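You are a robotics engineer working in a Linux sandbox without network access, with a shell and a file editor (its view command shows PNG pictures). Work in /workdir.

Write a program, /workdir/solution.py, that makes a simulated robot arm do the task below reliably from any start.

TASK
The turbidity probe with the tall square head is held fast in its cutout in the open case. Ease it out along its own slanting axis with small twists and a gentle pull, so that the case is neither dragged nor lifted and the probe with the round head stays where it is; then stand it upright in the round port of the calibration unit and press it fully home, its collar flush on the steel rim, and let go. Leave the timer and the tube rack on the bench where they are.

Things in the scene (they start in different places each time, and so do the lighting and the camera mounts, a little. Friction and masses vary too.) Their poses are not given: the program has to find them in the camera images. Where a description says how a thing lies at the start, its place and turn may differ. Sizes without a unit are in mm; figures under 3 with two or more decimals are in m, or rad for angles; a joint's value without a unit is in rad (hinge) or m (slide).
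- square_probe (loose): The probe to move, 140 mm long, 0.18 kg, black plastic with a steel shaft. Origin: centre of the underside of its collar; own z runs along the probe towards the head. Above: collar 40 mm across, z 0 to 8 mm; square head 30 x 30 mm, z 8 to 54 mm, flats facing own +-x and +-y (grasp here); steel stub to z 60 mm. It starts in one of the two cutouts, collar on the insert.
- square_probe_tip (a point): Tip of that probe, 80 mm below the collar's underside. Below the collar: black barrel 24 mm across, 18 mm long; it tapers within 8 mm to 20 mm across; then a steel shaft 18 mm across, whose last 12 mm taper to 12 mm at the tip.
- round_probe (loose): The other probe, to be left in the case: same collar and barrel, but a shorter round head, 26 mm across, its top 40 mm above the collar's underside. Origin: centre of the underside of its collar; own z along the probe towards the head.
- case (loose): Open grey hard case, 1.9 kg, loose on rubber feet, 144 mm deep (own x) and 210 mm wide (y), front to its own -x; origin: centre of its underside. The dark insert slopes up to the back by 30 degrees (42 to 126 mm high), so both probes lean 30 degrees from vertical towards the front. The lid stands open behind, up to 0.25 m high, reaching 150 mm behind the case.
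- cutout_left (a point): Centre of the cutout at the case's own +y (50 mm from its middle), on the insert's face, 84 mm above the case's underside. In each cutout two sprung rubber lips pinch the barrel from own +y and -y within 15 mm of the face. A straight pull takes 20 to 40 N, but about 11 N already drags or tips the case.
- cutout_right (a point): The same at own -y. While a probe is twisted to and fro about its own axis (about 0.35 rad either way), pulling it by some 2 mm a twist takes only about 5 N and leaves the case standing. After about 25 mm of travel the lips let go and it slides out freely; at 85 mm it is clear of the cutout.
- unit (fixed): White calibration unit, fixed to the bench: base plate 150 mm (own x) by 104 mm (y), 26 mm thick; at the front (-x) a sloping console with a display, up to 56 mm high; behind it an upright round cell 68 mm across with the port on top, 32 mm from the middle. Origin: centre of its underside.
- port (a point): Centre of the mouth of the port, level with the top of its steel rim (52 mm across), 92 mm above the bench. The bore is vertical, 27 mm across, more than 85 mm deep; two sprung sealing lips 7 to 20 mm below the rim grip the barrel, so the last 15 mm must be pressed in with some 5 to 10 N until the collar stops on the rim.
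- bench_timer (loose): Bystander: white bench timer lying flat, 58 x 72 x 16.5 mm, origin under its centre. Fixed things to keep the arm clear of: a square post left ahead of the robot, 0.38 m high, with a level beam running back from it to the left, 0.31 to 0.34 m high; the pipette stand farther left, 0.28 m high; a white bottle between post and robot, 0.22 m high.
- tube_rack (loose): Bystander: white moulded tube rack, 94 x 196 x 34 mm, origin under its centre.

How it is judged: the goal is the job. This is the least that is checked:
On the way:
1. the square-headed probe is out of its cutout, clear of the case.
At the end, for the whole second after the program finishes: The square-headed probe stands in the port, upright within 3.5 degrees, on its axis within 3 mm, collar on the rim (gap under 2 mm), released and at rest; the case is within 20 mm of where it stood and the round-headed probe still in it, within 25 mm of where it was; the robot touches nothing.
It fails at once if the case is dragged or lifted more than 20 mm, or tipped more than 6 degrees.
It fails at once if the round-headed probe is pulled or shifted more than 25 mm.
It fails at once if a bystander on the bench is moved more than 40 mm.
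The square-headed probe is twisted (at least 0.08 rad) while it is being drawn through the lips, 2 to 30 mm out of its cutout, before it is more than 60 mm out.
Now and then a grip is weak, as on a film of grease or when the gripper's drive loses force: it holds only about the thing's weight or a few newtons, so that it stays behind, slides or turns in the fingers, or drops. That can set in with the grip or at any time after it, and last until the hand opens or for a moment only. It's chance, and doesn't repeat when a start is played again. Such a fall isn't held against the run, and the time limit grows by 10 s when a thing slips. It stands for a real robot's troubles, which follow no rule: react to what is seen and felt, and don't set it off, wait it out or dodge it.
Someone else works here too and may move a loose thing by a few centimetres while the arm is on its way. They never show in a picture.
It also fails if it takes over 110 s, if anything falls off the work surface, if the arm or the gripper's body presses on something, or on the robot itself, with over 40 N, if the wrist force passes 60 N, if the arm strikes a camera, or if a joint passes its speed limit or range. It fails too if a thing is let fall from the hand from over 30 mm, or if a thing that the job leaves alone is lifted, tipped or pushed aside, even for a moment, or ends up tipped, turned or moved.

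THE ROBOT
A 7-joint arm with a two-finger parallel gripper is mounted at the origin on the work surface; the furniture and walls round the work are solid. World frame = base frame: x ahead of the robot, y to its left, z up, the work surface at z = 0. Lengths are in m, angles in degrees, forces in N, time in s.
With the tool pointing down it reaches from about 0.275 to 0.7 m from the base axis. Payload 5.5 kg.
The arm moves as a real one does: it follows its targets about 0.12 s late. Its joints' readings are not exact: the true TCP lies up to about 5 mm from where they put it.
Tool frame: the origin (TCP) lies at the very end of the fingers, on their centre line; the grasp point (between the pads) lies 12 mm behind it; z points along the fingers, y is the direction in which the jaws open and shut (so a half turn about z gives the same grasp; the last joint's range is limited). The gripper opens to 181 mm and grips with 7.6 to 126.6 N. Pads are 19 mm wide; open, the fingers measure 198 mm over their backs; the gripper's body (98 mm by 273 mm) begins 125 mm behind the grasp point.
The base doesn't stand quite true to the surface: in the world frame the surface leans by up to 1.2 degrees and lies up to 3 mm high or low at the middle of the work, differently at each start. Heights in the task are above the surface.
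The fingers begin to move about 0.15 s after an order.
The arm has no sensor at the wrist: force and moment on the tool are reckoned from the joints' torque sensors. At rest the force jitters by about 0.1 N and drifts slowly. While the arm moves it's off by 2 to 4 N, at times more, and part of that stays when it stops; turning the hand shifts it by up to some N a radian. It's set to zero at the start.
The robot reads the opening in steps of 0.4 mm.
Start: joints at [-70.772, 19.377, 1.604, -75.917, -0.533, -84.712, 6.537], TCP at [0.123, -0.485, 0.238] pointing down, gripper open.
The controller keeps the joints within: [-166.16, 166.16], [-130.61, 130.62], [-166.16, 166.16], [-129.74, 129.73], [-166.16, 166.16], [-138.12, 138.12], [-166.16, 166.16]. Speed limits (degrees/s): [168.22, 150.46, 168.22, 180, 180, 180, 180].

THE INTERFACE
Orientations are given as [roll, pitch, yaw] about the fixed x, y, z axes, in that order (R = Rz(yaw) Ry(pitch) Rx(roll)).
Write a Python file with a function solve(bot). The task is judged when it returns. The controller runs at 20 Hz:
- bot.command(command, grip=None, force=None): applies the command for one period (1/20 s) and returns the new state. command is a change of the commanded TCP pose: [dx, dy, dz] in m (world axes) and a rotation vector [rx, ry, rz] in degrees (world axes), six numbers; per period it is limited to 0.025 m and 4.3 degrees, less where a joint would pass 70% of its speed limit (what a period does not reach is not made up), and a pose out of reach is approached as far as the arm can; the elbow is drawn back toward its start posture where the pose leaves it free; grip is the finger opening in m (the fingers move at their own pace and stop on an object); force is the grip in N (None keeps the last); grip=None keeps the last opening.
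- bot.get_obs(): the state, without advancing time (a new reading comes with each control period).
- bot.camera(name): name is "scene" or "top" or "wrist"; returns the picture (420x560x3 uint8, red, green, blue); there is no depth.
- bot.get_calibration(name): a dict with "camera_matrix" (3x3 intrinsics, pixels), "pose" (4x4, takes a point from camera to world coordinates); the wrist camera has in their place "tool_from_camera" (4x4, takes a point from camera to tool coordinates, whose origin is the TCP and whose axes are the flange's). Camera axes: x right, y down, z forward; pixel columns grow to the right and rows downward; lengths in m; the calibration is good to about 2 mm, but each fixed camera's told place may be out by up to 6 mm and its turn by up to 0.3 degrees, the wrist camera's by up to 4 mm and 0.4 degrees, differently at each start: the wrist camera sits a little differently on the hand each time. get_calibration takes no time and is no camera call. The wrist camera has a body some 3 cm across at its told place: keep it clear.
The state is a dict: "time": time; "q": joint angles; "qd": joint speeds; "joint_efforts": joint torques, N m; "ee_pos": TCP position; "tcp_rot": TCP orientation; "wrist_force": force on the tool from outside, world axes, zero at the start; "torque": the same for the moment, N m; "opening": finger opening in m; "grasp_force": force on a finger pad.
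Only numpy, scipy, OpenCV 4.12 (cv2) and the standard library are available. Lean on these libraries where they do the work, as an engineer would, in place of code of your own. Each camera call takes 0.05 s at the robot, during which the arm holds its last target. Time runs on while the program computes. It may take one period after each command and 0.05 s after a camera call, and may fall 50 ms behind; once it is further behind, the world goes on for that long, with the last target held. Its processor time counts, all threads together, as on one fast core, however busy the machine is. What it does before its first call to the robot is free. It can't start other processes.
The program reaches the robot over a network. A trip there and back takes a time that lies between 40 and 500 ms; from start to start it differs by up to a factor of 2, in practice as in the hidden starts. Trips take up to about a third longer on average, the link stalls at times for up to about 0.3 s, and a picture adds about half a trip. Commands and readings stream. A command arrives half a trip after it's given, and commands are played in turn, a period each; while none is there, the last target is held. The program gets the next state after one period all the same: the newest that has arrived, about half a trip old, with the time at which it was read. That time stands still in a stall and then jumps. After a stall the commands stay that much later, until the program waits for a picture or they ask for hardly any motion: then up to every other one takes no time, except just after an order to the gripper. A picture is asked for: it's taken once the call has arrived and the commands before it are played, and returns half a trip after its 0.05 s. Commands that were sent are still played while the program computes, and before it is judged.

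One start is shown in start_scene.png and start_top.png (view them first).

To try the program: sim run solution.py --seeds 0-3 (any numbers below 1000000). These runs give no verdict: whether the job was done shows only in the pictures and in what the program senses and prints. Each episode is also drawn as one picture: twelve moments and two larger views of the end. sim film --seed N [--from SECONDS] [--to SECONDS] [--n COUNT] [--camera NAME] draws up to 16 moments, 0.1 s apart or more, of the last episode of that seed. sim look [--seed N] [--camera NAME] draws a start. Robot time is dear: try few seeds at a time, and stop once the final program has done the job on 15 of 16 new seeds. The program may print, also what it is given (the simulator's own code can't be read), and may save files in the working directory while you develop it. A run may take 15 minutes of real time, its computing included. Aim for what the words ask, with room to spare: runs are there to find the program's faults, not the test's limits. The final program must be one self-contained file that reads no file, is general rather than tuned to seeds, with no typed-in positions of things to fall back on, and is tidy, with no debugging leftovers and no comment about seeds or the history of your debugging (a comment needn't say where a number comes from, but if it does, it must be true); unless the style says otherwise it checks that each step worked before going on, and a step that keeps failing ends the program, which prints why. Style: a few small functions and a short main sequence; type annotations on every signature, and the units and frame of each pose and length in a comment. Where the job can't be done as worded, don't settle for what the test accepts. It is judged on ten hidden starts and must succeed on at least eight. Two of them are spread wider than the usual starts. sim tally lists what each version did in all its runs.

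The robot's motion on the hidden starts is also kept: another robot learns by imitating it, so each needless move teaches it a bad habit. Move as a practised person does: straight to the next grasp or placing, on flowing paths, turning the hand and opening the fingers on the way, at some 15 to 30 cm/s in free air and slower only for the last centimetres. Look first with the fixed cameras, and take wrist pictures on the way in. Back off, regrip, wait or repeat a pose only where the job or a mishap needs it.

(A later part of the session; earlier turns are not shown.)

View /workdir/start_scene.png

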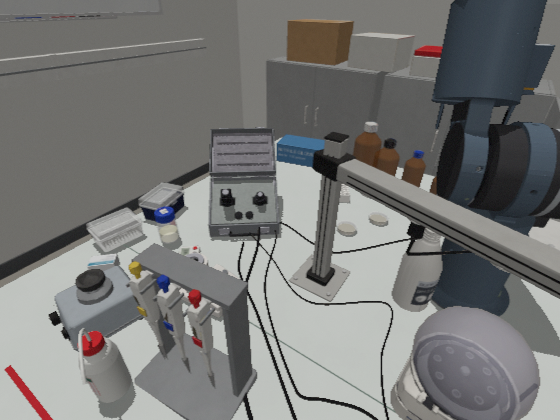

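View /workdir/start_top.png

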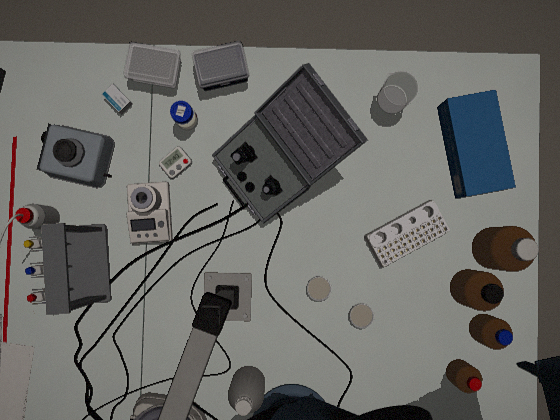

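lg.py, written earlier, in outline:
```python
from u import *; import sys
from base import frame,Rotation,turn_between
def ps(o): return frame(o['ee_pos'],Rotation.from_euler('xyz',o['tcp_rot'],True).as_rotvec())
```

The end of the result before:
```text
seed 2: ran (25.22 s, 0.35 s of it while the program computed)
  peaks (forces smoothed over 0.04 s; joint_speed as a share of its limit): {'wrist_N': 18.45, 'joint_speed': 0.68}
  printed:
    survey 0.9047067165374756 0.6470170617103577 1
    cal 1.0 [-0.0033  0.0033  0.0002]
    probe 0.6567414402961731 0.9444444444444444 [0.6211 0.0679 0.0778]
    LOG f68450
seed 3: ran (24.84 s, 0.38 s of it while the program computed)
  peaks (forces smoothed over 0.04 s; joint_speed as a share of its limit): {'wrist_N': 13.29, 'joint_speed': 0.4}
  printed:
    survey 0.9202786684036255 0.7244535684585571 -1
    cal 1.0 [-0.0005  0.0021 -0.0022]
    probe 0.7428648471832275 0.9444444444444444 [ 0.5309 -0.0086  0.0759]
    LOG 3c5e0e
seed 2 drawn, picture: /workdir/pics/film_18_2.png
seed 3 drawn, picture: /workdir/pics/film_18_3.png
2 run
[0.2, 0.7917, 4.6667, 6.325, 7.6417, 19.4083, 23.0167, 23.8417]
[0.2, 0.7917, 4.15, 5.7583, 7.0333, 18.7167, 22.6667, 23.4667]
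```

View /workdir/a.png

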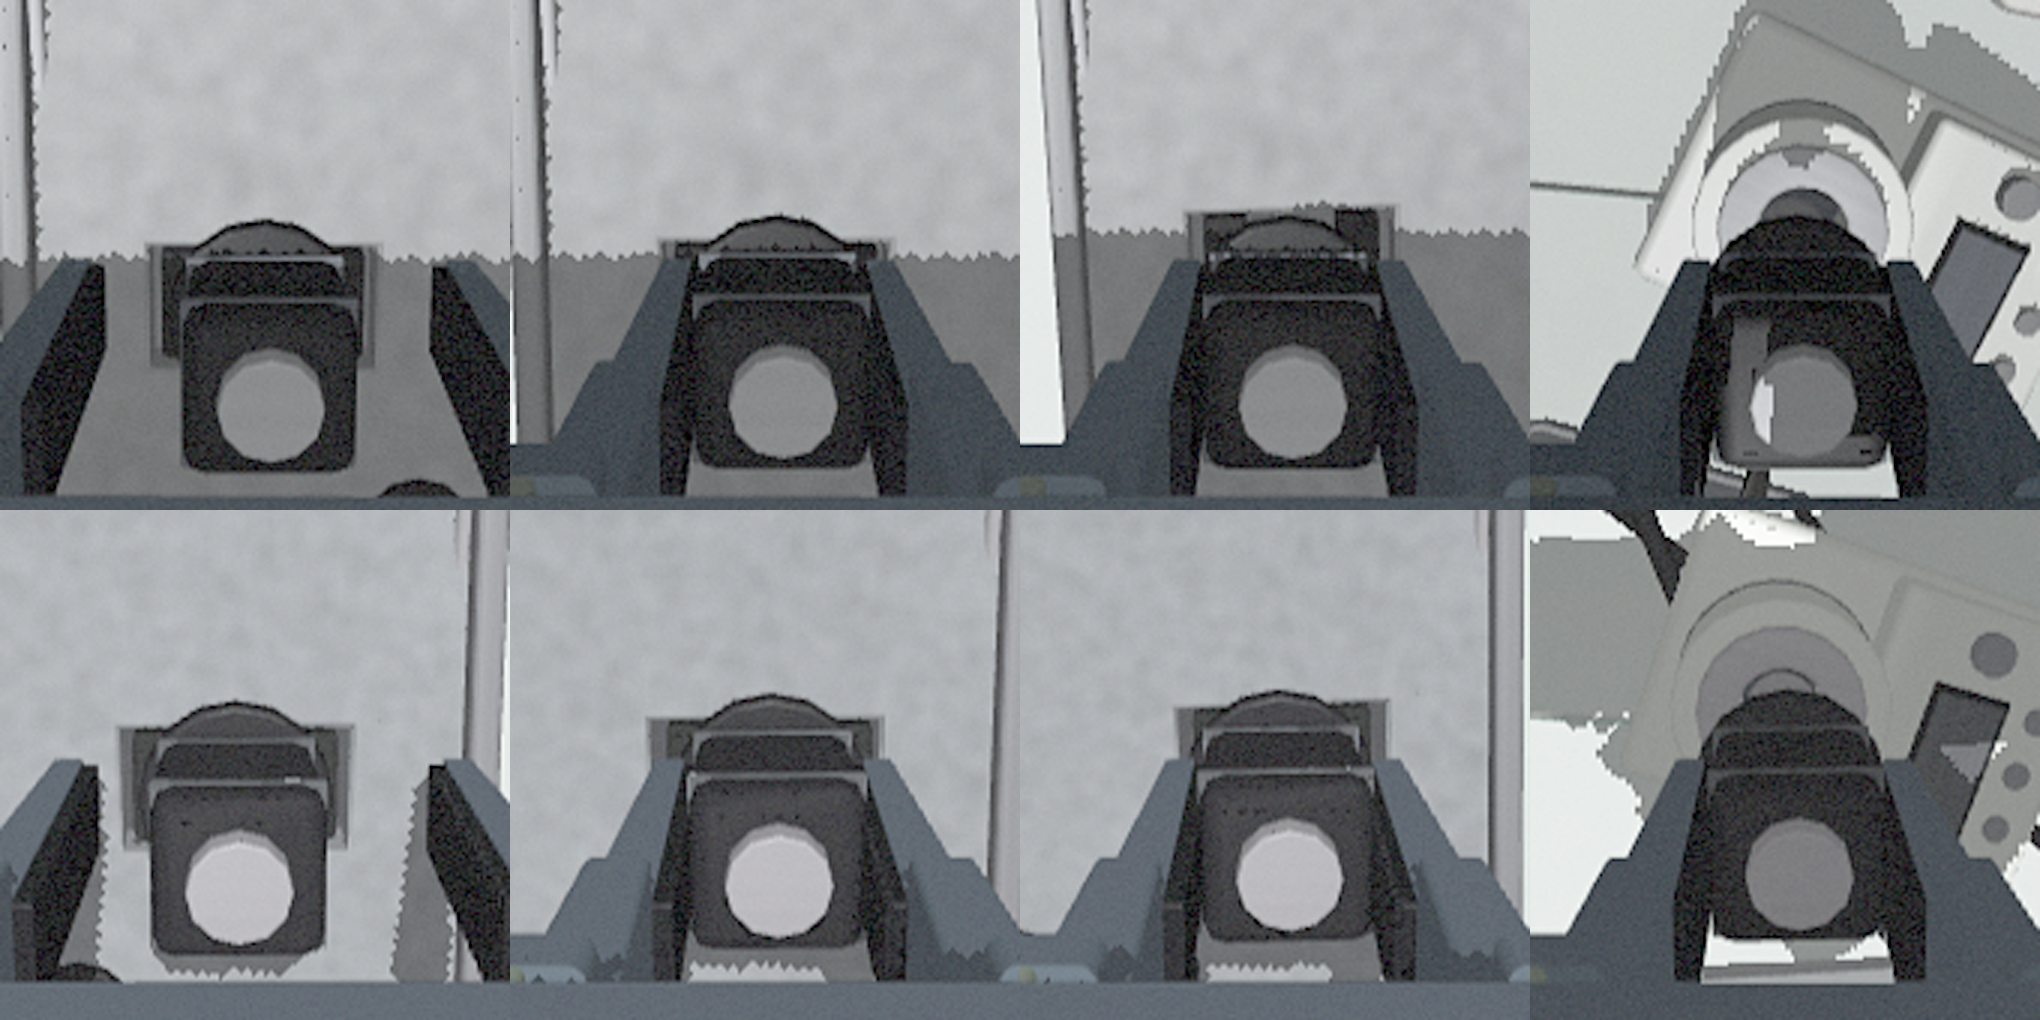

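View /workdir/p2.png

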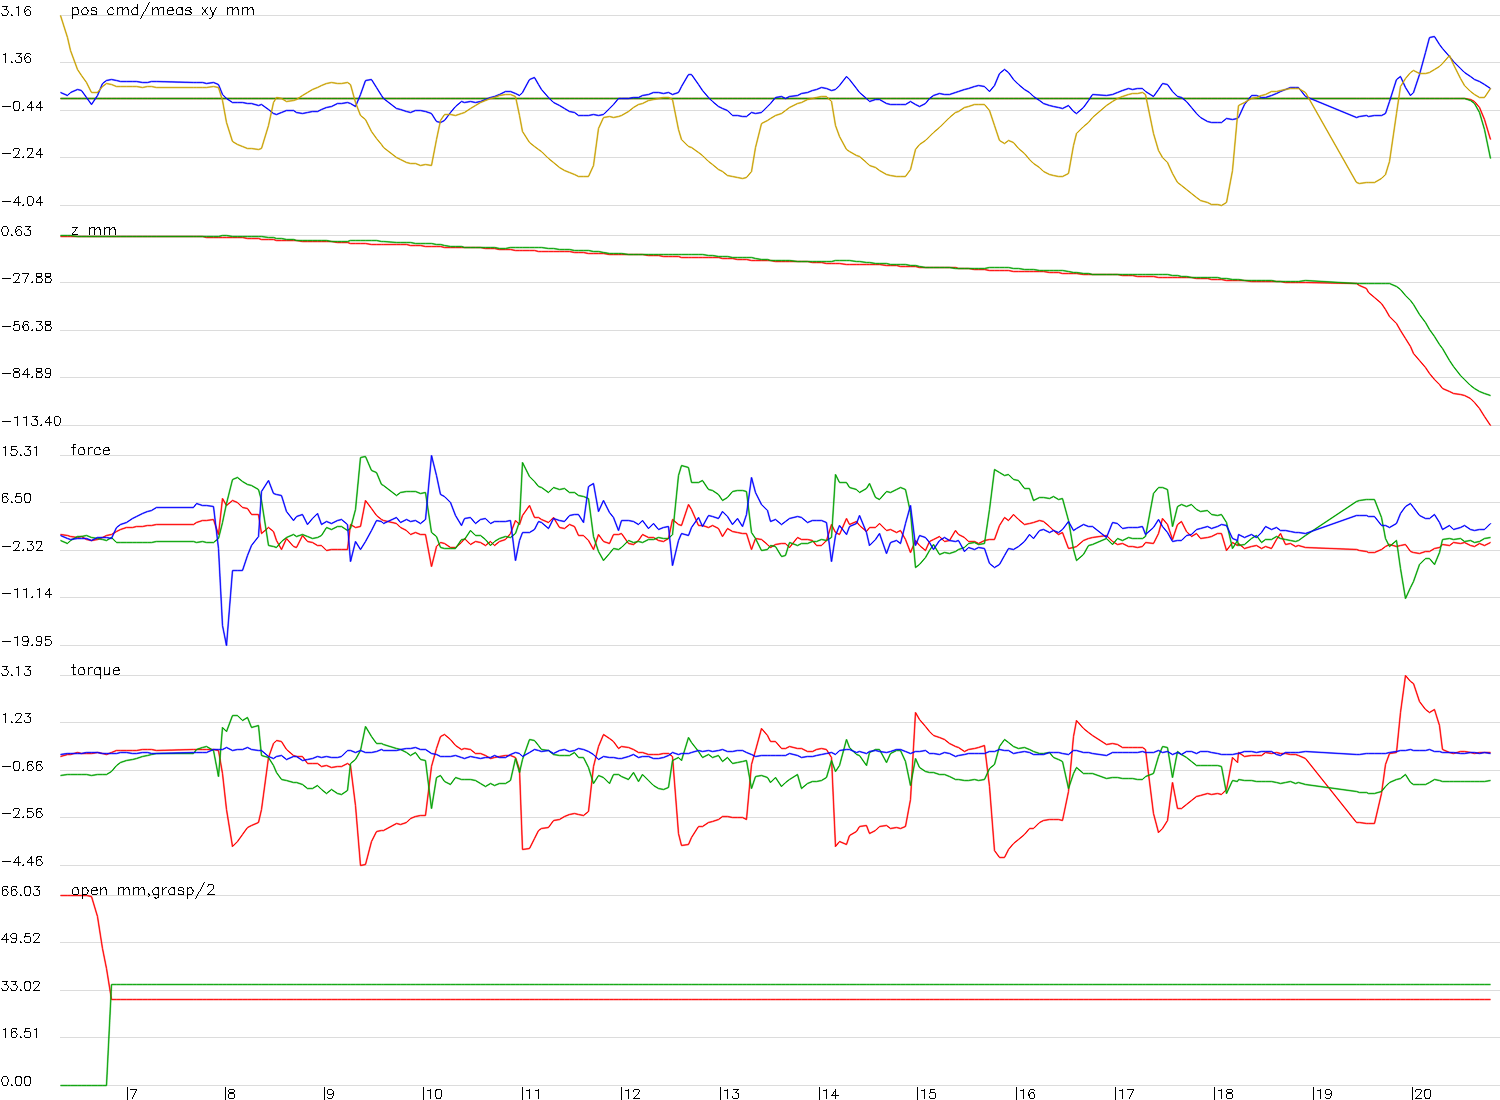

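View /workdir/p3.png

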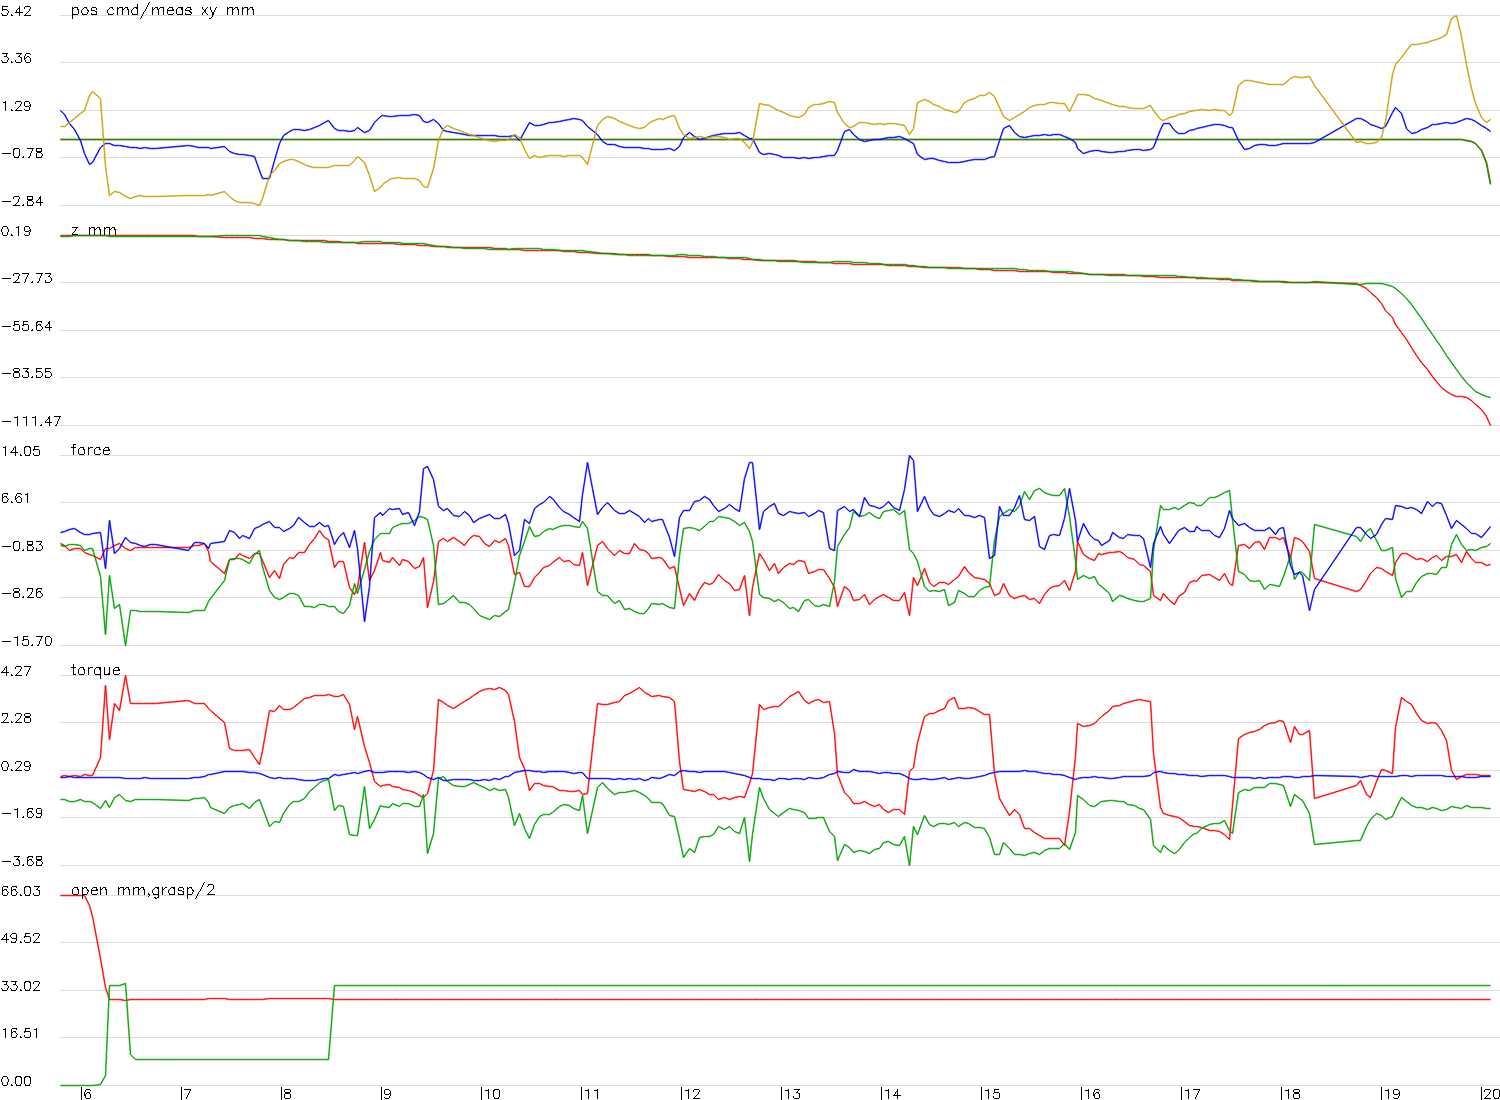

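```bash
cd /workdir; python3 - <<'E'
from lg import *
for s in (2,3):
    o0,L,P=load('r%d'%s); i0=P[4][4]; T=ps(o0); R=[]
    for c,g,o in L:
        p=T[:3,3]+c[:3]; T=frame(turn=np.radians(c[3:]))@T; T[:3,3]=p; R.append(T)
    A=R[i0-1]; q0=L[i0-1][2]['q']; print(q0)
    for i in list(range(P[2][4]+8,P[3][4]+8,2))+list(range(i0+48,i0+84))+list(range(i0+200,i0+250,2)):
        o=L[i][2]; print('%.2f'%o['time'],(o['q']-q0).round(2),((o['ee_pos']-A[:3,3])@A[:3,:3]*1e3).round(1),np.degrees(turn_between(A,ps(o))@A[:3,:3]).round(1),(o['wrist_force']@A[:3,:3]).round(1),(o['torque']@A[:3,:3]).round(2))
E
```

```text
[ 30.0689  32.9811   3.1147 -96.4125 -39.8402 -54.9266 109.4226]
5.17 [ -6.19  -8.01  15.01   2.16  -0.83 -14.39   1.27] [  5.2  -3.9 -88.3] [-0.1  0.1  0.7] [ 1.1 -1.2 -1.6] [-0.16 -0.9  -0.07]
5.28 [ -5.71  -7.33  13.66   2.06  -0.83 -12.93   1.25] [  5.1  -6.1 -80.2] [ 0.1 -0.   0.9] [ 0.4 -1.  -2.3] [-0.02 -0.8   0.01]
5.38 [ -5.38  -6.53  12.41   1.33  -0.84 -11.25   1.26] [  2.3  -3.8 -67.9] [-0.  -0.2  0.7] [-1.8  0.9 -1.3] [-0.12 -0.89  0.07]
5.48 [-5.13 -5.62 11.13  0.59 -1.18 -9.39  1.32] [  1.3  -2.5 -54.6] [-0.1 -0.2  0.4] [-0.5  0.1 -1.3] [-0.07 -0.86  0.02]
5.57 [-4.96 -4.84 10.12  0.1  -1.49 -7.88  1.5 ] [  1.  -2. -44.] [-0.1 -0.2  0.4] [-0.4 -0.2 -2. ] [-0.17 -0.84  0.02]
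5.67 [-4.76 -3.81  8.84 -0.5  -1.92 -5.88  1.74] [  0.5  -1.8 -30.6] [-0.1 -0.2  0.3] [ 0.6 -0.4 -1.1] [-0.09 -0.88 -0.05]
5.78 [-4.56 -2.87  7.68 -0.98 -2.32 -4.19  1.98] [  0.2  -1.2 -18.7] [-0.  -0.2  0.2] [ 1.1 -0.  -1.5] [-0.12 -0.89 -0.08]
5.88 [-4.31 -2.    6.59 -1.39 -2.68 -2.75  2.16] [ 0.1  0.1 -8.4] [-0.1 -0.1  0.1] [ 0.3  0.3 -1. ] [-0.12 -0.87 -0.02]
5.97 [-4.04 -1.49  5.8  -1.54 -2.78 -1.87  2.2 ] [-0.1  0.4 -2.9] [-0.1 -0.   0. ] [-0.7 -0.1 -1.4] [-0.14 -0.86  0.04]
6.42 [-2.68 -0.94  3.77 -1.45 -2.21 -0.95  1.68] [0.1 2.3 0.4] [-0.2  0.1 -0.2] [ 0.3 -1.2 -0.2] [-0.05 -0.85 -0.01]
6.52 [-2.68 -0.94  3.77 -1.32 -2.17 -0.94  1.66] [ 0.3  1.1 -0.1] [-0.1  0.1 -0.1] [-0.1  0.3 -0.2] [ 0.02 -0.85 -0.  ]
6.61 [-2.64 -0.92  3.72 -1.23 -2.07 -0.92  1.59] [ 0.   0.6 -0.2] [-0.   0.1 -0.1] [-0.4  0.3 -0.2] [-0.01 -0.83  0.03]
6.72 [-2.31 -0.8   3.24 -1.04 -1.79 -0.77  1.37] [ 0.1  0.2 -0.2] [ 0.  0. -0.] [-0.4 -0.2 -0. ] [ 0.02 -0.83  0.03]
10.10 [  3.38   1.04  -4.37   1.94   3.14   0.59 -21.04] [-0.6 -2.5 -4.5] [  0.2  -0.1 -18.6] [-5.4  0.8 15.3] [-0.53 -2.19  0.  ]
10.15 [  3.65   1.04  -4.69   1.94   3.38   0.6  -19.81] [-0.9 -1.5 -5. ] [  0.1  -0.1 -17.3] [-1.6  0.3 11.6] [ 0.18 -0.98 -0.03]
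10.19 [  3.97   1.08  -5.13   1.97   3.65   0.71 -18.37] [-0.9 -0.9 -5.3] [  0.1  -0.1 -15.7] [-0.8 -1.9  8.1] [ 0.66 -0.9  -0.13]
10.23 [  4.36   1.17  -5.68   2.09   4.01   0.85 -16.56] [-0.8 -0.6 -5.6] [  0.1  -0.1 -13.6] [-1.2 -2.   7.7] [ 0.75 -1.12 -0.12]
10.29 [  4.99   1.39  -6.59   2.38   4.62   1.03 -13.51] [-0.5 -0.6 -6.1] [  0.1  -0.1 -10.1] [-1.9 -2.1  6.5] [ 0.56 -1.25 -0.11]
10.34 [  5.58   1.64  -7.44   2.68   5.18   1.18 -10.53] [-0.3 -0.6 -6.3] [ 0.1 -0.1 -6.6] [-1.8 -2.1  4.1] [ 0.31 -0.97 -0.08]
10.40 [ 6.31  1.96 -8.48  3.05  5.89  1.35 -6.78] [-0.1 -0.6 -6.6] [ 0.1 -0.  -2.4] [-0.8 -0.5  2.3] [ 0.15 -1.05 -0.14]
10.43 [ 6.72  2.16 -9.08  3.26  6.32  1.46 -4.58] [-0.1 -0.5 -6.6] [ 0.1 -0.   0.1] [-0.3 -0.4  3.5] [ 0.19 -1.06 -0.2 ]
10.49 [  7.44   2.5  -10.12   3.61   7.06   1.64  -0.77] [-0.1 -0.4 -6.7] [ 0.1 -0.   4.5] [-1.2  1.4  3.8] [ 0.17 -1.02 -0.13]
10.54 [  8.02   2.78 -10.97   3.89   7.67   1.79   2.32] [-0.1 -0.3 -6.8] [ 0. -0.  8.] [-0.7  0.4  2.6] [ 0.01 -1.1  -0.15]
10.59 [  8.54   3.04 -11.74   4.15   8.23   1.92   5.14] [-0.1 -0.2 -7. ] [ 0.  -0.  11.2] [-0.9  0.4  3.3] [-0.01 -1.21 -0.19]
10.64 [  9.     3.27 -12.41   4.38   8.73   2.03   7.56] [-0.  -0.1 -7. ] [ 0.  0. 14.] [-1.4 -0.3  3.5] [-0.08 -1.31 -0.17]
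10.70 [  9.42   3.49 -13.03   4.59   9.19   2.13   9.78] [ 0.   0.  -7.1] [ 0.   0.  16.6] [-0.7 -1.6  2.6] [-0.19 -1.2  -0.14]
10.73 [  9.6    3.59 -13.3    4.69   9.39   2.18  10.71] [ 0.1  0.  -7.1] [-0.   0.  17.6] [-1.4 -0.8  3. ] [-0.16 -1.29 -0.1 ]
10.79 [  9.8    3.7  -13.6    4.79   9.61   2.22  11.68] [ 0.1  0.1 -7.2] [-0.   0.1 18.8] [-0.8 -0.1  3. ] [-0.14 -1.21 -0.17]
10.85 [  9.86   3.73 -13.69   4.82   9.66   2.23  11.88] [ 0.3  0.2 -7.2] [-0.   0.1 19. ] [-0.3  0.2  3.1] [-0.09 -1.19 -0.15]
10.90 [  9.86   3.74 -13.69   4.82   9.66   2.23  11.51] [ 0.3  0.1 -7.2] [-0.   0.1 18.6] [ 0.8 -0.   3.2] [-0.07 -1.07 -0.06]
10.95 [  9.8    3.73 -13.63   4.82   9.65   2.23  10.23] [ 0.2  0.1 -7. ] [-0.   0.  17.4] [ 3.2  0.7 -4.2] [-0.17 -0.21  0.05]
10.99 [  9.66   3.72 -13.43   4.82   9.5    2.23   8.76] [ 0.1 -0.6 -6.8] [ 0.   0.  15.8] [ 2.5  2.9 -0.6] [-0.63 -0.76  0.  ]
11.03 [  9.48   3.67 -13.16   4.81   9.29   2.17   7.29] [ 0.2 -1.3 -6.7] [ 0.   0.  14.2] [ 4.  13.9  1. ] [-3.86 -0.25 -0.11]
11.09 [  8.97   3.47 -12.41   4.71   8.71   1.91   3.79] [ 0.7 -1.7 -6.8] [ 0.   0.1 10.3] [ 5.9 11.3  0.9] [-3.78  0.54  0.04]
11.14 [  8.51   3.24 -11.72   4.51   8.21   1.76   0.74] [ 0.8 -1.8 -6.8] [0.  0.1 6.9] [ 3.8 10.5  1.5] [-3.39  0.52  0.16]
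11.18 [  8.1    3.02 -11.11   4.31   7.79   1.65  -1.98] [ 0.5 -1.9 -6.9] [0.  0.1 3.9] [3.6 9.5 2.9] [-3.08  0.31  0.1 ]
11.22 [  7.78   2.83 -10.61   4.14   7.46   1.55  -4.23] [ 0.3 -2.  -7.1] [0.1 0.  1.4] [3.4 9.3 2.7] [-3.    0.17  0.07]
11.28 [ 7.14  2.47 -9.63  3.83  6.81  1.34 -8.74] [ 0.1 -2.3 -7.4] [ 0.1 -0.  -3.6] [2.7 8.3 1.6] [-2.96  0.1   0.11]
11.33 [  6.69   2.22  -8.94   3.62   6.36   1.18 -11.99] [-0.1 -2.4 -7.7] [ 0.1 -0.  -7.2] [3.7 9.3 3.6] [-2.66 -0.03  0.  ]
11.39 [  6.22   1.97  -8.24   3.4    5.91   1.02 -15.46] [-0.3 -2.6 -8. ] [  0.2  -0.1 -11. ] [1.9 8.9 3.1] [-2.65 -0.08  0.12]
11.45 [  5.85   1.78  -7.68   3.23   5.56   0.9  -18.4 ] [-0.4 -2.7 -8.2] [  0.2  -0.1 -14.2] [1.6 9.1 3. ] [-2.53 -0.09  0.14]
11.49 [  5.66   1.67  -7.39   3.14   5.38   0.83 -20.08] [-0.5 -2.8 -8.3] [  0.2  -0.1 -16. ] [2.3 8.4 4.2] [-2.44 -0.09  0.09]
11.54 [  5.51   1.59  -7.16   3.07   5.25   0.78 -21.59] [-0.5 -2.9 -8.4] [  0.2  -0.1 -17.6] [2.1 8.3 4.2] [-2.4   0.04  0.13]
11.59 [  5.46   1.56  -7.09   3.05   5.21   0.76 -22.47] [-0.6 -3.  -8.5] [  0.2  -0.1 -18.5] [0.3 7.8 4.3] [-2.45 -0.16  0.18]
11.64 [  5.46   1.56  -7.09   3.05   5.21   0.76 -22.71] [-0.6 -3.  -8.5] [  0.2  -0.1 -18.8] [0.4 7.7 2.8] [-2.48 -0.16  0.16]
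11.69 [  5.5    1.57  -7.12   3.05   5.21   0.76 -22.55] [-0.6 -3.  -8.6] [  0.2  -0.1 -18.6] [-0.5  7.2  9.5] [-2.34 -0.55  0.07]
11.74 [  5.68   1.57  -7.33   3.06   5.33   0.77 -21.46] [-0.6 -2.5 -9.1] [  0.2  -0.1 -17.4] [-2.2  0.2 10. ] [-0.54 -1.2  -0.04]
11.79 [  6.01   1.6   -7.77   3.06   5.63   0.81 -19.79] [-0.6 -1.2 -9.4] [  0.1  -0.1 -15.6] [ 0.5 -2.6  4.8] [ 0.29 -0.88 -0.24]
11.84 [  6.45   1.71  -8.4    3.17   6.05   0.96 -17.59] [-0.6 -0.7 -9.8] [  0.1  -0.1 -13.1] [-0.7 -4.2  6.9] [ 0.74 -0.98 -0.14]
17.69 [ 10.83   2.75 -13.77   6.    10.45   0.19 -11.44] [  0.   -3.3 -24.2] [ 0.2  0.  -3.7] [ 3.   6.2 -0.6] [-2.22 -0.03 -0.03]
17.79 [  9.9    2.19 -12.33   5.54   9.47  -0.1  -17.59] [ -0.3  -3.6 -24.7] [  0.3  -0.  -10.5] [0.1 6.2 0.5] [-1.87 -0.34  0.07]
17.88 [  9.28   1.83 -11.34   5.24   8.83  -0.29 -21.97] [ -0.7  -3.9 -24.9] [  0.3  -0.1 -15.4] [-0.2  4.8  1.7] [-1.66 -0.47  0.06]
17.99 [  8.92   1.63 -10.79   5.07   8.47  -0.41 -24.8 ] [ -0.9  -4.  -25.1] [  0.3  -0.1 -18.5] [0.2 4.2 1.8] [-1.65 -0.48  0.02]
18.09 [  8.91   1.62 -10.76   5.06   8.46  -0.42 -25.02] [ -0.9  -4.  -25.2] [  0.3  -0.1 -18.7] [0.8 4.2 2.3] [-1.66 -0.51 -0.03]
18.20 [  9.29   1.63 -11.25   5.07   8.75  -0.41 -22.08] [ -0.8  -2.7 -25.9] [  0.3  -0.1 -15.6] [-0.9 -2.  -0.3] [-0.15 -1.09 -0.04]
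18.27 [  9.81   1.78 -12.04   5.15   9.33  -0.39 -19.  ] [ -0.7  -0.3 -26.1] [  0.1  -0.1 -12.1] [-1.1 -1.5  0.6] [ 0.03 -1.02 -0.02]
18.40 [ 11.16   2.46 -14.13   5.85  10.81  -0.05 -10.96] [  0.1   0.  -26.6] [ 0.1 -0.1 -2.9] [-1.8 -0.2  0.6] [-0.08 -1.08  0.07]
18.50 [ 12.24   3.08 -15.77   6.41  12.05   0.2   -4.37] [  0.    0.1 -26.7] [ 0.  -0.   4.5] [-2.1 -0.9  1. ] [-0.08 -1.11  0.08]
18.60 [ 13.18   3.64 -17.24   6.92  13.16   0.4    1.59] [  0.1   0.2 -26.9] [-0.  -0.  11.3] [-2.  -0.4  1.5] [-0.02 -1.11  0.08]
18.69 [ 13.82   4.03 -18.24   7.26  13.93   0.53   5.73] [  0.3   0.3 -27.1] [-0.  0. 16.] [ 0.7 -0.1  1.2] [-0.01 -1.21 -0.09]
18.79 [ 14.16   4.25 -18.78   7.45  14.35   0.6    8.18] [  0.4   0.4 -27.1] [-0.   0.1 18.7] [-1.1 -0.6  1. ] [-0.04 -1.13  0.03]
18.88 [ 14.19   4.27 -18.82   7.46  14.38   0.61   8.49] [  0.4   0.4 -27.2] [-0.   0.1 19.1] [-1.4 -0.6  0.9] [-0.07 -1.16  0.05]
19.46 [ 11.66   2.8  -14.74   6.5   11.44  -0.12  -7.96] [ -0.7  -3.2 -28.2] [ 0.2 -0.1  0.5] [-2.2  6.7  4. ] [-2.76 -1.54 -0.03]
19.56 [ 11.66   2.79 -14.74   6.5   11.44  -0.12  -8.01] [ -0.7  -3.2 -28.2] [ 0.2 -0.1  0.5] [-2.6  7.   4.1] [-2.79 -1.57 -0.  ]
19.64 [ 11.66   2.79 -14.74   6.5   11.44  -0.12  -8.03] [ -0.7  -3.2 -28.2] [ 0.2 -0.1  0.5] [-2.7  7.1  3.9] [-2.79 -1.6  -0.01]
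19.75 [ 11.67   2.79 -14.74   6.51  11.44  -0.17  -8.06] [ -0.6  -2.9 -28.3] [ 0.2 -0.1  0.4] [-1.7 -0.2  2.2] [-0.45 -1.31 -0.  ]
19.86 [ 11.68   2.55 -14.66   6.51  11.36  -0.67  -8.16] [  0.7  -0.6 -30.4] [-0.  -0.   0.3] [-1.6 -0.6  2.5] [ 0.03 -1.05  0.08]
19.96 [ 11.88   2.03 -14.48   6.51  11.36  -1.34  -8.27] [  0.4   0.7 -35.6] [-0.1 -0.   0.2] [ -1.3 -11.4   5.8] [ 3.13 -0.84  0.12]
20.03 [ 12.16   1.57 -14.35   6.65  11.36  -2.03  -8.36] [  0.2   1.  -41.2] [-0.1  0.   0. ] [-2.7 -8.2  5.6] [ 2.78 -1.25  0.1 ]
20.16 [ 12.65   0.83 -14.2    7.21  11.36  -3.5   -8.52] [  1.8   1.  -52.2] [-0.   0.2 -0.1] [-2.6 -4.   3.5] [ 1.76 -1.23  0.1 ]
20.25 [ 13.03   0.3  -14.09   7.7   11.46  -4.67  -8.65] [  2.4   1.1 -60.5] [-0.1  0.3 -0.1] [-2.  -5.   4.3] [ 1.77 -1.04  0.09]
20.32 [ 13.35  -0.15 -13.96   8.15  11.67  -5.7   -8.75] [  1.9   1.3 -67.6] [-0.1  0.2 -0. ] [-1.4 -0.4  1.5] [ 0.14 -1.13  0.03]
20.44 [ 13.81  -0.79 -13.78   8.83  11.91  -7.16  -8.89] [  1.4   1.3 -78.1] [-0.1  0.2 -0. ] [-1.  -0.4  1.5] [ 0.01 -1.14  0.02]
20.55 [ 14.17  -1.27 -13.63   9.39  12.06  -8.22  -8.99] [  1.    0.5 -86.4] [-0.   0.1  0. ] [-0.9 -0.7  2.3] [ 0.08 -1.13 -0.  ]
[  27.0632   16.466    -0.4937 -126.1283  -51.4089  -35.4634  108.2188]
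4.66 [-15.14 -14.97  23.55  -0.64  11.58 -14.61  -8.49] [  8.6   1.8 -88.5] [ 0.4  0.2 -0.3] [-2.6  1.5 -0.4] [-0.11 -1.03  0.04]
4.75 [-14.02 -13.79  21.83  -0.64  10.4  -13.54  -7.63] [  8.8   0.1 -81.2] [ 0.5  0.2 -0.2] [-2.4  1.3  0.8] [-0.08 -1.06  0.06]
4.86 [-12.69 -12.06  19.65  -0.66   8.59 -11.86  -6.28] [  9.1  -3.3 -70.3] [ 0.7  0.2 -0. ] [-1.7  0.2 -0.6] [-0.01 -0.95  0.03]
4.95 [-11.54 -10.4   17.58  -0.9    6.82 -10.2   -4.95] [  8.3  -4.1 -58.8] [0.6 0.2 0. ] [-2.4  1.9  1.3] [-0.1  -1.08  0.1 ]
5.06 [-10.14  -8.26  14.92  -1.18   4.61  -8.1   -3.27] [  7.   -3.8 -44.1] [0.5 0.2 0.1] [-0.8  0.4  2.2] [ 0.01 -1.    0.  ]
5.14 [-9.09 -6.59 12.87 -1.3   2.92 -6.48 -1.98] [  6.1  -3.8 -33. ] [0.4 0.2 0.1] [-1.2  0.4  1.9] [-0.   -1.01  0.01]
5.26 [-7.76 -4.41 10.2  -1.36  0.78 -4.37 -0.33] [  4.8  -3.7 -18.9] [0.3 0.2 0.2] [-2.7  0.3  2.3] [ 0.01 -1.12  0.02]
5.36 [-6.79 -2.85  8.27 -1.36 -0.66 -2.9   0.78] [ 3.7 -3.1 -9.1] [0.2 0.2 0.2] [-1.8  0.7  2.2] [-0.02 -1.05  0.04]
5.45 [-6.05 -1.85  6.92 -1.36 -1.48 -1.96  1.41] [ 2.5 -2.  -3. ] [0.1 0.1 0.1] [-0.5  0.7  2.6] [-0.01 -0.96  0.02]
5.86 [-4.1  -1.21  4.52 -1.36 -1.72 -1.1   1.44] [ 1.1  0.6 -0.7] [ 0.   0.2 -0.1] [-0.1 -0.3  2.1] [ 0.08 -0.95 -0.01]
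5.95 [-4.1  -1.18  4.52 -1.36 -1.61 -1.09  1.39] [ 0.4  0.9 -0.4] [-0.   0.1 -0.1] [-0.6 -0.   2.5] [ 0.05 -1.   -0.01]
6.05 [-3.96 -1.11  4.38 -1.36 -1.46 -1.04  1.29] [-0.6  1.3 -0.1] [-0.1  0.  -0.1] [-1.2 -0.9  1.6] [ 0.1  -1.01 -0.01]
6.13 [-3.56 -0.99  3.9  -1.28 -1.29 -0.95  1.15] [-1.   2.1  0.2] [-0.1 -0.  -0.1] [-1.7 -0.5  1.8] [ 0.06 -1.05 -0.02]
9.48 [  7.24   1.71  -7.76   2.54   4.38   0.74 -21.66] [ 0.7 -2.1 -5.3] [  0.1   0.1 -18.2] [-9.8  4.  12.3] [-0.7  -3.19 -0.  ]
9.54 [  7.68   1.71  -8.2    2.54   4.49   0.74 -19.91] [ 0.9 -1.3 -6. ] [  0.1   0.1 -16.4] [-5.8 -0.1 10.3] [ 0.27 -2.37 -0.09]
9.59 [  8.19   1.76  -8.76   2.56   4.73   0.8  -17.8 ] [ 0.7 -0.  -6.4] [  0.    0.1 -14.1] [ 0.5 -9.3  6. ] [ 3.22 -0.06 -0.02]
9.64 [  8.79   1.88  -9.42   2.63   5.04   0.96 -15.22] [ 0.4  0.5 -6.7] [  0.1   0.1 -11.3] [ 0.9 -9.3  5.4] [ 3.1   0.02 -0.14]
9.68 [  9.34   2.03 -10.02   2.78   5.37   1.07 -12.76] [ 0.3  0.6 -6.9] [ 0.1  0.1 -8.6] [ 0.6 -8.7  5.6] [ 2.98 -0.19 -0.14]
9.74 [ 10.16   2.3  -10.91   3.05   5.9    1.24  -9.  ] [ 0.3  0.5 -7.2] [ 0.1  0.1 -4.4] [ 1.2 -7.9  4.6] [ 2.87 -0.36 -0.1 ]
9.80 [ 11.     2.6  -11.84   3.33   6.46   1.41  -5.06] [ 0.3  0.4 -7.3] [ 0.1  0.1 -0. ] [ 0.6 -9.   4.5] [ 3.03 -0.39 -0.12]
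9.85 [ 11.73   2.87 -12.64   3.57   6.94   1.56  -1.7 ] [ 0.2  0.3 -7.5] [0.1 0.1 3.7] [-0.1 -9.1  5.2] [ 3.17 -0.41 -0.11]
9.90 [ 12.43   3.13 -13.42   3.81   7.43   1.71   1.51] [ 0.2  0.2 -7.6] [0.1 0.1 7.3] [ 1.  -9.3  4.6] [ 3.29 -0.32 -0.1 ]
9.94 [ 12.98   3.34 -14.03   3.99   7.82   1.83   3.97] [ 0.2  0.2 -7.7] [ 0.1  0.1 10. ] [  1.5 -10.1   3.5] [ 3.41 -0.24 -0.13]
10.00 [ 13.67   3.61 -14.8    4.22   8.32   1.99   6.98] [ 0.2  0.1 -7.9] [ 0.1  0.1 13.4] [  1.3 -11.1   4.1] [ 3.56 -0.34 -0.14]
10.05 [ 14.17   3.81 -15.35   4.39   8.69   2.1    9.03] [ 0.2 -0.  -8. ] [ 0.1  0.1 15.7] [  0.2 -11.4   4.5] [ 3.67 -0.44 -0.12]
10.10 [ 14.57   3.97 -15.79   4.52   8.98   2.19  10.52] [ 0.2 -0.  -8.1] [ 0.1  0.1 17.4] [ -0.2 -11.8   4.7] [ 3.72 -0.57 -0.13]
10.15 [ 14.84   4.08 -16.1    4.62   9.19   2.25  11.39] [ 0.2 -0.1 -8.1] [ 0.1  0.1 18.5] [  0.6 -11.1   4.1] [ 3.68 -0.49 -0.08]
10.20 [ 15.     4.15 -16.27   4.66   9.3    2.28  11.63] [ 0.1 -0.1 -8.1] [ 0.1  0.1 18.8] [  0.4 -11.2   4.1] [ 3.75 -0.58 -0.1 ]
10.26 [ 15.03   4.16 -16.31   4.67   9.32   2.29  11.33] [ 0.2 -0.  -8.1] [ 0.1  0.1 18.5] [  0.9 -10.4   4.7] [ 3.63 -0.51  0.02]
10.29 [ 15.03   4.16 -16.31   4.67   9.33   2.28  10.57] [ 0.1 -0.  -8.1] [ 0.1  0.1 17.7] [ -0.1 -10.2   3.4] [ 3.47 -0.87  0.04]
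10.35 [ 14.95   4.16 -16.26   4.67   9.33   2.28   8.64] [ 0.2  0.2 -7.9] [ 0.1  0.1 15.8] [-4.6 -5.8 -1.7] [ 2.34 -2.02  0.19]
10.40 [ 14.73   4.14 -16.05   4.67   9.31   2.26   6.38] [-0.   0.1 -7.6] [ 0.   0.  13.6] [-4.4 -1.7 -1. ] [ 0.82 -1.54  0.22]
10.45 [ 14.37   4.05 -15.65   4.66   9.1    2.13   3.64] [ 0.3 -0.4 -7.5] [ 0.   0.1 10.7] [-6.5  0.5  4. ] [ 0.35 -2.14  0.26]
10.50 [ 13.93   3.89 -15.13   4.62   8.81   1.94   0.53] [ 0.7 -0.8 -7.6] [0.  0.1 7.4] [-6.6  2.9  3.3] [-0.55 -2.56  0.28]
10.55 [ 13.44   3.68 -14.55   4.47   8.49   1.75  -2.85] [ 0.6 -0.7 -7.7] [-0.   0.1  3.8] [-5.1  1.3  5.6] [-0.28 -2.    0.23]
10.60 [ 12.95   3.44 -13.96   4.31   8.15   1.6   -6.36] [ 0.6 -0.8 -7.9] [0.  0.1 0. ] [-4.4  1.4  6.3] [-0.25 -1.63  0.22]
10.64 [ 12.54   3.24 -13.49   4.18   7.89   1.47  -9.28] [ 0.6 -0.7 -8.1] [ 0.   0.1 -3.1] [-3.5  2.   6.6] [-0.34 -1.58  0.21]
10.70 [ 12.02   2.97 -12.88   4.01   7.57   1.3  -13.23] [ 0.7 -0.7 -8.4] [ 0.   0.1 -7.3] [-3.2  2.6  7.6] [-0.4  -1.58  0.22]
10.73 [ 11.75   2.84 -12.57   3.93   7.41   1.21 -15.34] [ 0.8 -0.7 -8.6] [ 0.   0.  -9.5] [-2.7  2.3  7.3] [-0.41 -1.47  0.22]
10.80 [ 11.3    2.62 -12.05   3.79   7.16   1.06 -19.07] [ 0.8 -0.7 -8.8] [  0.1   0.  -13.4] [-2.1  2.9  5.8] [-0.55 -1.21  0.21]
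10.84 [ 11.1    2.53 -11.81   3.73   7.04   1.   -20.97] [ 0.8 -0.7 -8.9] [  0.1   0.  -15.4] [-2.7  3.   5.3] [-0.57 -1.15  0.22]
10.90 [ 10.93   2.44 -11.62   3.68   6.95   0.94 -22.97] [ 0.9 -0.7 -9.1] [  0.1   0.  -17.4] [-2.5  3.   4.7] [-0.59 -1.2   0.19]
10.94 [ 10.9    2.42 -11.58   3.67   6.94   0.92 -23.87] [ 0.9 -0.7 -9.1] [  0.1   0.  -18.3] [-3.1  2.9  4.3] [-0.6  -1.31  0.15]
11.00 [ 10.9    2.42 -11.57   3.67   6.94   0.92 -24.35] [ 0.9 -0.7 -9.1] [  0.1   0.  -18.8] [-3.2  2.8  3.6] [-0.58 -1.38  0.17]
11.03 [ 10.92   2.42 -11.58   3.67   6.94   0.92 -24.35] [ 0.8 -0.8 -9.2] [  0.1   0.1 -18.8] [-1.2  3.6  7.8] [-0.74 -0.77  0.2 ]
11.08 [ 11.06   2.42 -11.66   3.66   6.94   0.92 -23.69] [ 0.6 -1.1 -9.5] [  0.1   0.1 -18.2] [-6.3  2.6 12.9] [-0.7  -2.37 -0.06]
11.08 [ 11.06   2.42 -11.66   3.66   6.94   0.92 -23.69] [ 0.6 -1.1 -9.5] [  0.1   0.1 -18.2] [-6.3  2.6 12.9] [-0.7  -2.37 -0.06]
11.18 [ 11.84   2.48 -12.43   3.68   7.29   0.94 -20.26] [  0.2   0.6 -10.4] [  0.    0.1 -14.6] [-0.2 -7.3  4.7] [ 3.07 -0.45 -0.05]
11.23 [ 12.4    2.6  -13.05   3.75   7.61   1.12 -17.76] [ -0.1   0.9 -10.6] [  0.    0.1 -11.9] [ 0.5 -7.9  5.9] [ 3.02 -0.22 -0.06]
17.10 [ 20.02   3.81 -20.32   6.63  14.04   0.05 -18.26] [  0.4   1.2 -24.5] [-0.1  0.1 -7.5] [-6.   6.6  2.1] [-2.01 -2.53  0.07]
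17.18 [ 19.28   3.4  -19.44   6.39  13.46  -0.19 -22.6 ] [  0.5   1.3 -24.8] [ -0.1   0.1 -12.2] [-5.8  6.1  2.8] [-2.07 -2.34  0.05]
17.30 [ 18.49   2.98 -18.51   6.15  12.88  -0.45 -27.59] [  0.6   1.3 -25.1] [ -0.1   0.1 -17.6] [-4.7  7.5  2.3] [-2.24 -2.    0.07]
17.40 [ 18.34   2.9  -18.34   6.1   12.78  -0.49 -28.86] [  0.7   1.3 -25.2] [ -0.1   0.  -19. ] [-5.5  7.7  1.1] [-2.29 -1.96  0.06]
17.50 [ 18.46   2.9  -18.41   6.1   12.78  -0.5  -27.73] [  0.5   1.1 -25.5] [ -0.1   0.1 -17.9] [-6.1  8.5  5.3] [-2.61 -2.23  0.02]
17.59 [ 19.09   2.98 -19.04   6.11  13.14  -0.47 -24.32] [ -0.    2.4 -26.1] [ -0.1   0.1 -14.2] [-0.1 -4.2  3. ] [ 1.62 -0.63 -0.04]
17.70 [ 20.3    3.41 -20.41   6.42  14.07  -0.16 -18.31] [ -0.4   2.6 -26.6] [-0.1  0.  -7.5] [-0.6 -5.6  2.7] [ 1.87 -0.55 -0.04]
17.80 [ 21.61   4.02 -21.93   6.9   15.18   0.1  -11.79] [ -0.2   2.5 -26.9] [-0.1  0.1 -0.2] [ 0.5 -5.6  2.2] [ 1.98 -0.42 -0.01]
17.90 [ 22.91   4.66 -23.43   7.36  16.34   0.38  -5.36] [ -0.3   2.4 -27.2] [-0.1  0.1  7.1] [ 1.1 -6.2  2.6] [ 2.22 -0.29 -0.02]
18.00 [ 24.01   5.23 -24.72   7.76  17.38   0.61  -0.  ] [ -0.2   2.4 -27.4] [-0.1  0.1 13.3] [ 0.8 -6.6  2.5] [ 2.36 -0.33 -0.01]
18.11 [ 24.79   5.65 -25.64   8.04  18.14   0.76   3.69] [ -0.2   2.6 -27.5] [-0.1  0.1 17.6] [-2.  -1.7 -3.3] [ 1.47 -1.22  0.04]
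18.20 [ 25.01   5.77 -25.89   8.11  18.34   0.79   4.66] [ -0.2   2.7 -27.6] [-0.2  0.1 18.6] [ 0.9 -4.3 -4.3] [ 1.77 -0.89 -0.01]
18.30 [ 24.96   5.77 -25.85   8.12  18.34   0.79   3.54] [ -0.2   2.8 -27.5] [-0.2  0.1 17.6] [ -1.1  -5.7 -10.4] [ 1.94 -1.54  0.  ]
18.77 [ 22.07   4.16 -22.34   7.41  15.74  -0.09 -11.82] [  0.9  -0.1 -28.6] [0.1 0.1 0.3] [-7.3  1.2  2.7] [-0.34 -2.67  0.03]
18.88 [ 22.06   4.16 -22.31   7.39  15.7   -0.09 -11.95] [  0.8  -0.2 -28.6] [0.  0.1 0.1] [-5.6  2.1  1.6] [-0.71 -2.06  0.03]
18.98 [ 22.03   4.16 -22.25   7.38  15.67  -0.12 -12.  ] [  0.6  -0.1 -28.5] [0.  0.1 0. ] [-3.6  0.7  1.6] [-0.17 -1.53  0.04]
19.07 [ 22.03   4.09 -22.19   7.38  15.67  -0.32 -12.07] [  0.6   0.8 -28.9] [-0.1  0.1 -0.1] [-4.2 -0.9  4.1] [ 0.29 -1.76  0.01]
19.16 [ 22.09   3.73 -22.12   7.38  15.67  -0.93 -12.19] [  1.4   3.3 -31. ] [-0.3  0.1 -0.1] [-2.8 -5.2  6.2] [ 2.06 -1.38  0.03]
19.27 [ 22.59   2.81 -21.94   7.42  15.88  -2.04 -12.39] [  0.5   3.9 -37.2] [-0.3  0.1 -0.2] [-1.5 -7.4  5.6] [ 3.15 -1.04  0.05]
19.38 [ 23.2    1.82 -21.76   7.69  16.23  -3.52 -12.58] [  0.3   4.2 -44.8] [-0.3  0.1 -0.2] [-2.3 -5.9  5.6] [ 2.67 -1.28  0.06]
19.48 [ 23.91   0.68 -21.55   8.09  16.6   -5.28 -12.77] [  0.5   4.2 -53.9] [-0.3  0.1 -0.2] [-2.7 -4.5  6.8] [ 2.24 -1.37  0.07]
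19.57 [ 24.52  -0.27 -21.36   8.45  16.9   -6.82 -12.91] [  0.7   4.3 -61.8] [-0.3  0.1 -0.2] [-1.7 -4.7  6.6] [ 2.22 -1.33  0.05]
19.68 [ 25.2   -1.31 -21.13   8.88  17.21  -8.55 -13.04] [  0.7   4.6 -70.5] [-0.3  0.1 -0.2] [-1.8 -3.6  4.7] [ 1.54 -1.35  0.02]
19.77 [ 25.83  -2.27 -20.92   9.35  17.57 -10.28 -13.13] [  0.7   5.4 -78.8] [-0.4  0.1 -0.1] [-1.5  1.5  3.7] [-0.09 -1.28  0.04]
19.88 [ 26.4   -3.05 -20.71   9.88  17.85 -11.59 -13.19] [  0.9   3.3 -86.5] [-0.2  0.1 -0. ] [-1.  -0.9  2.5] [ 0.11 -1.2  -0.04]
```

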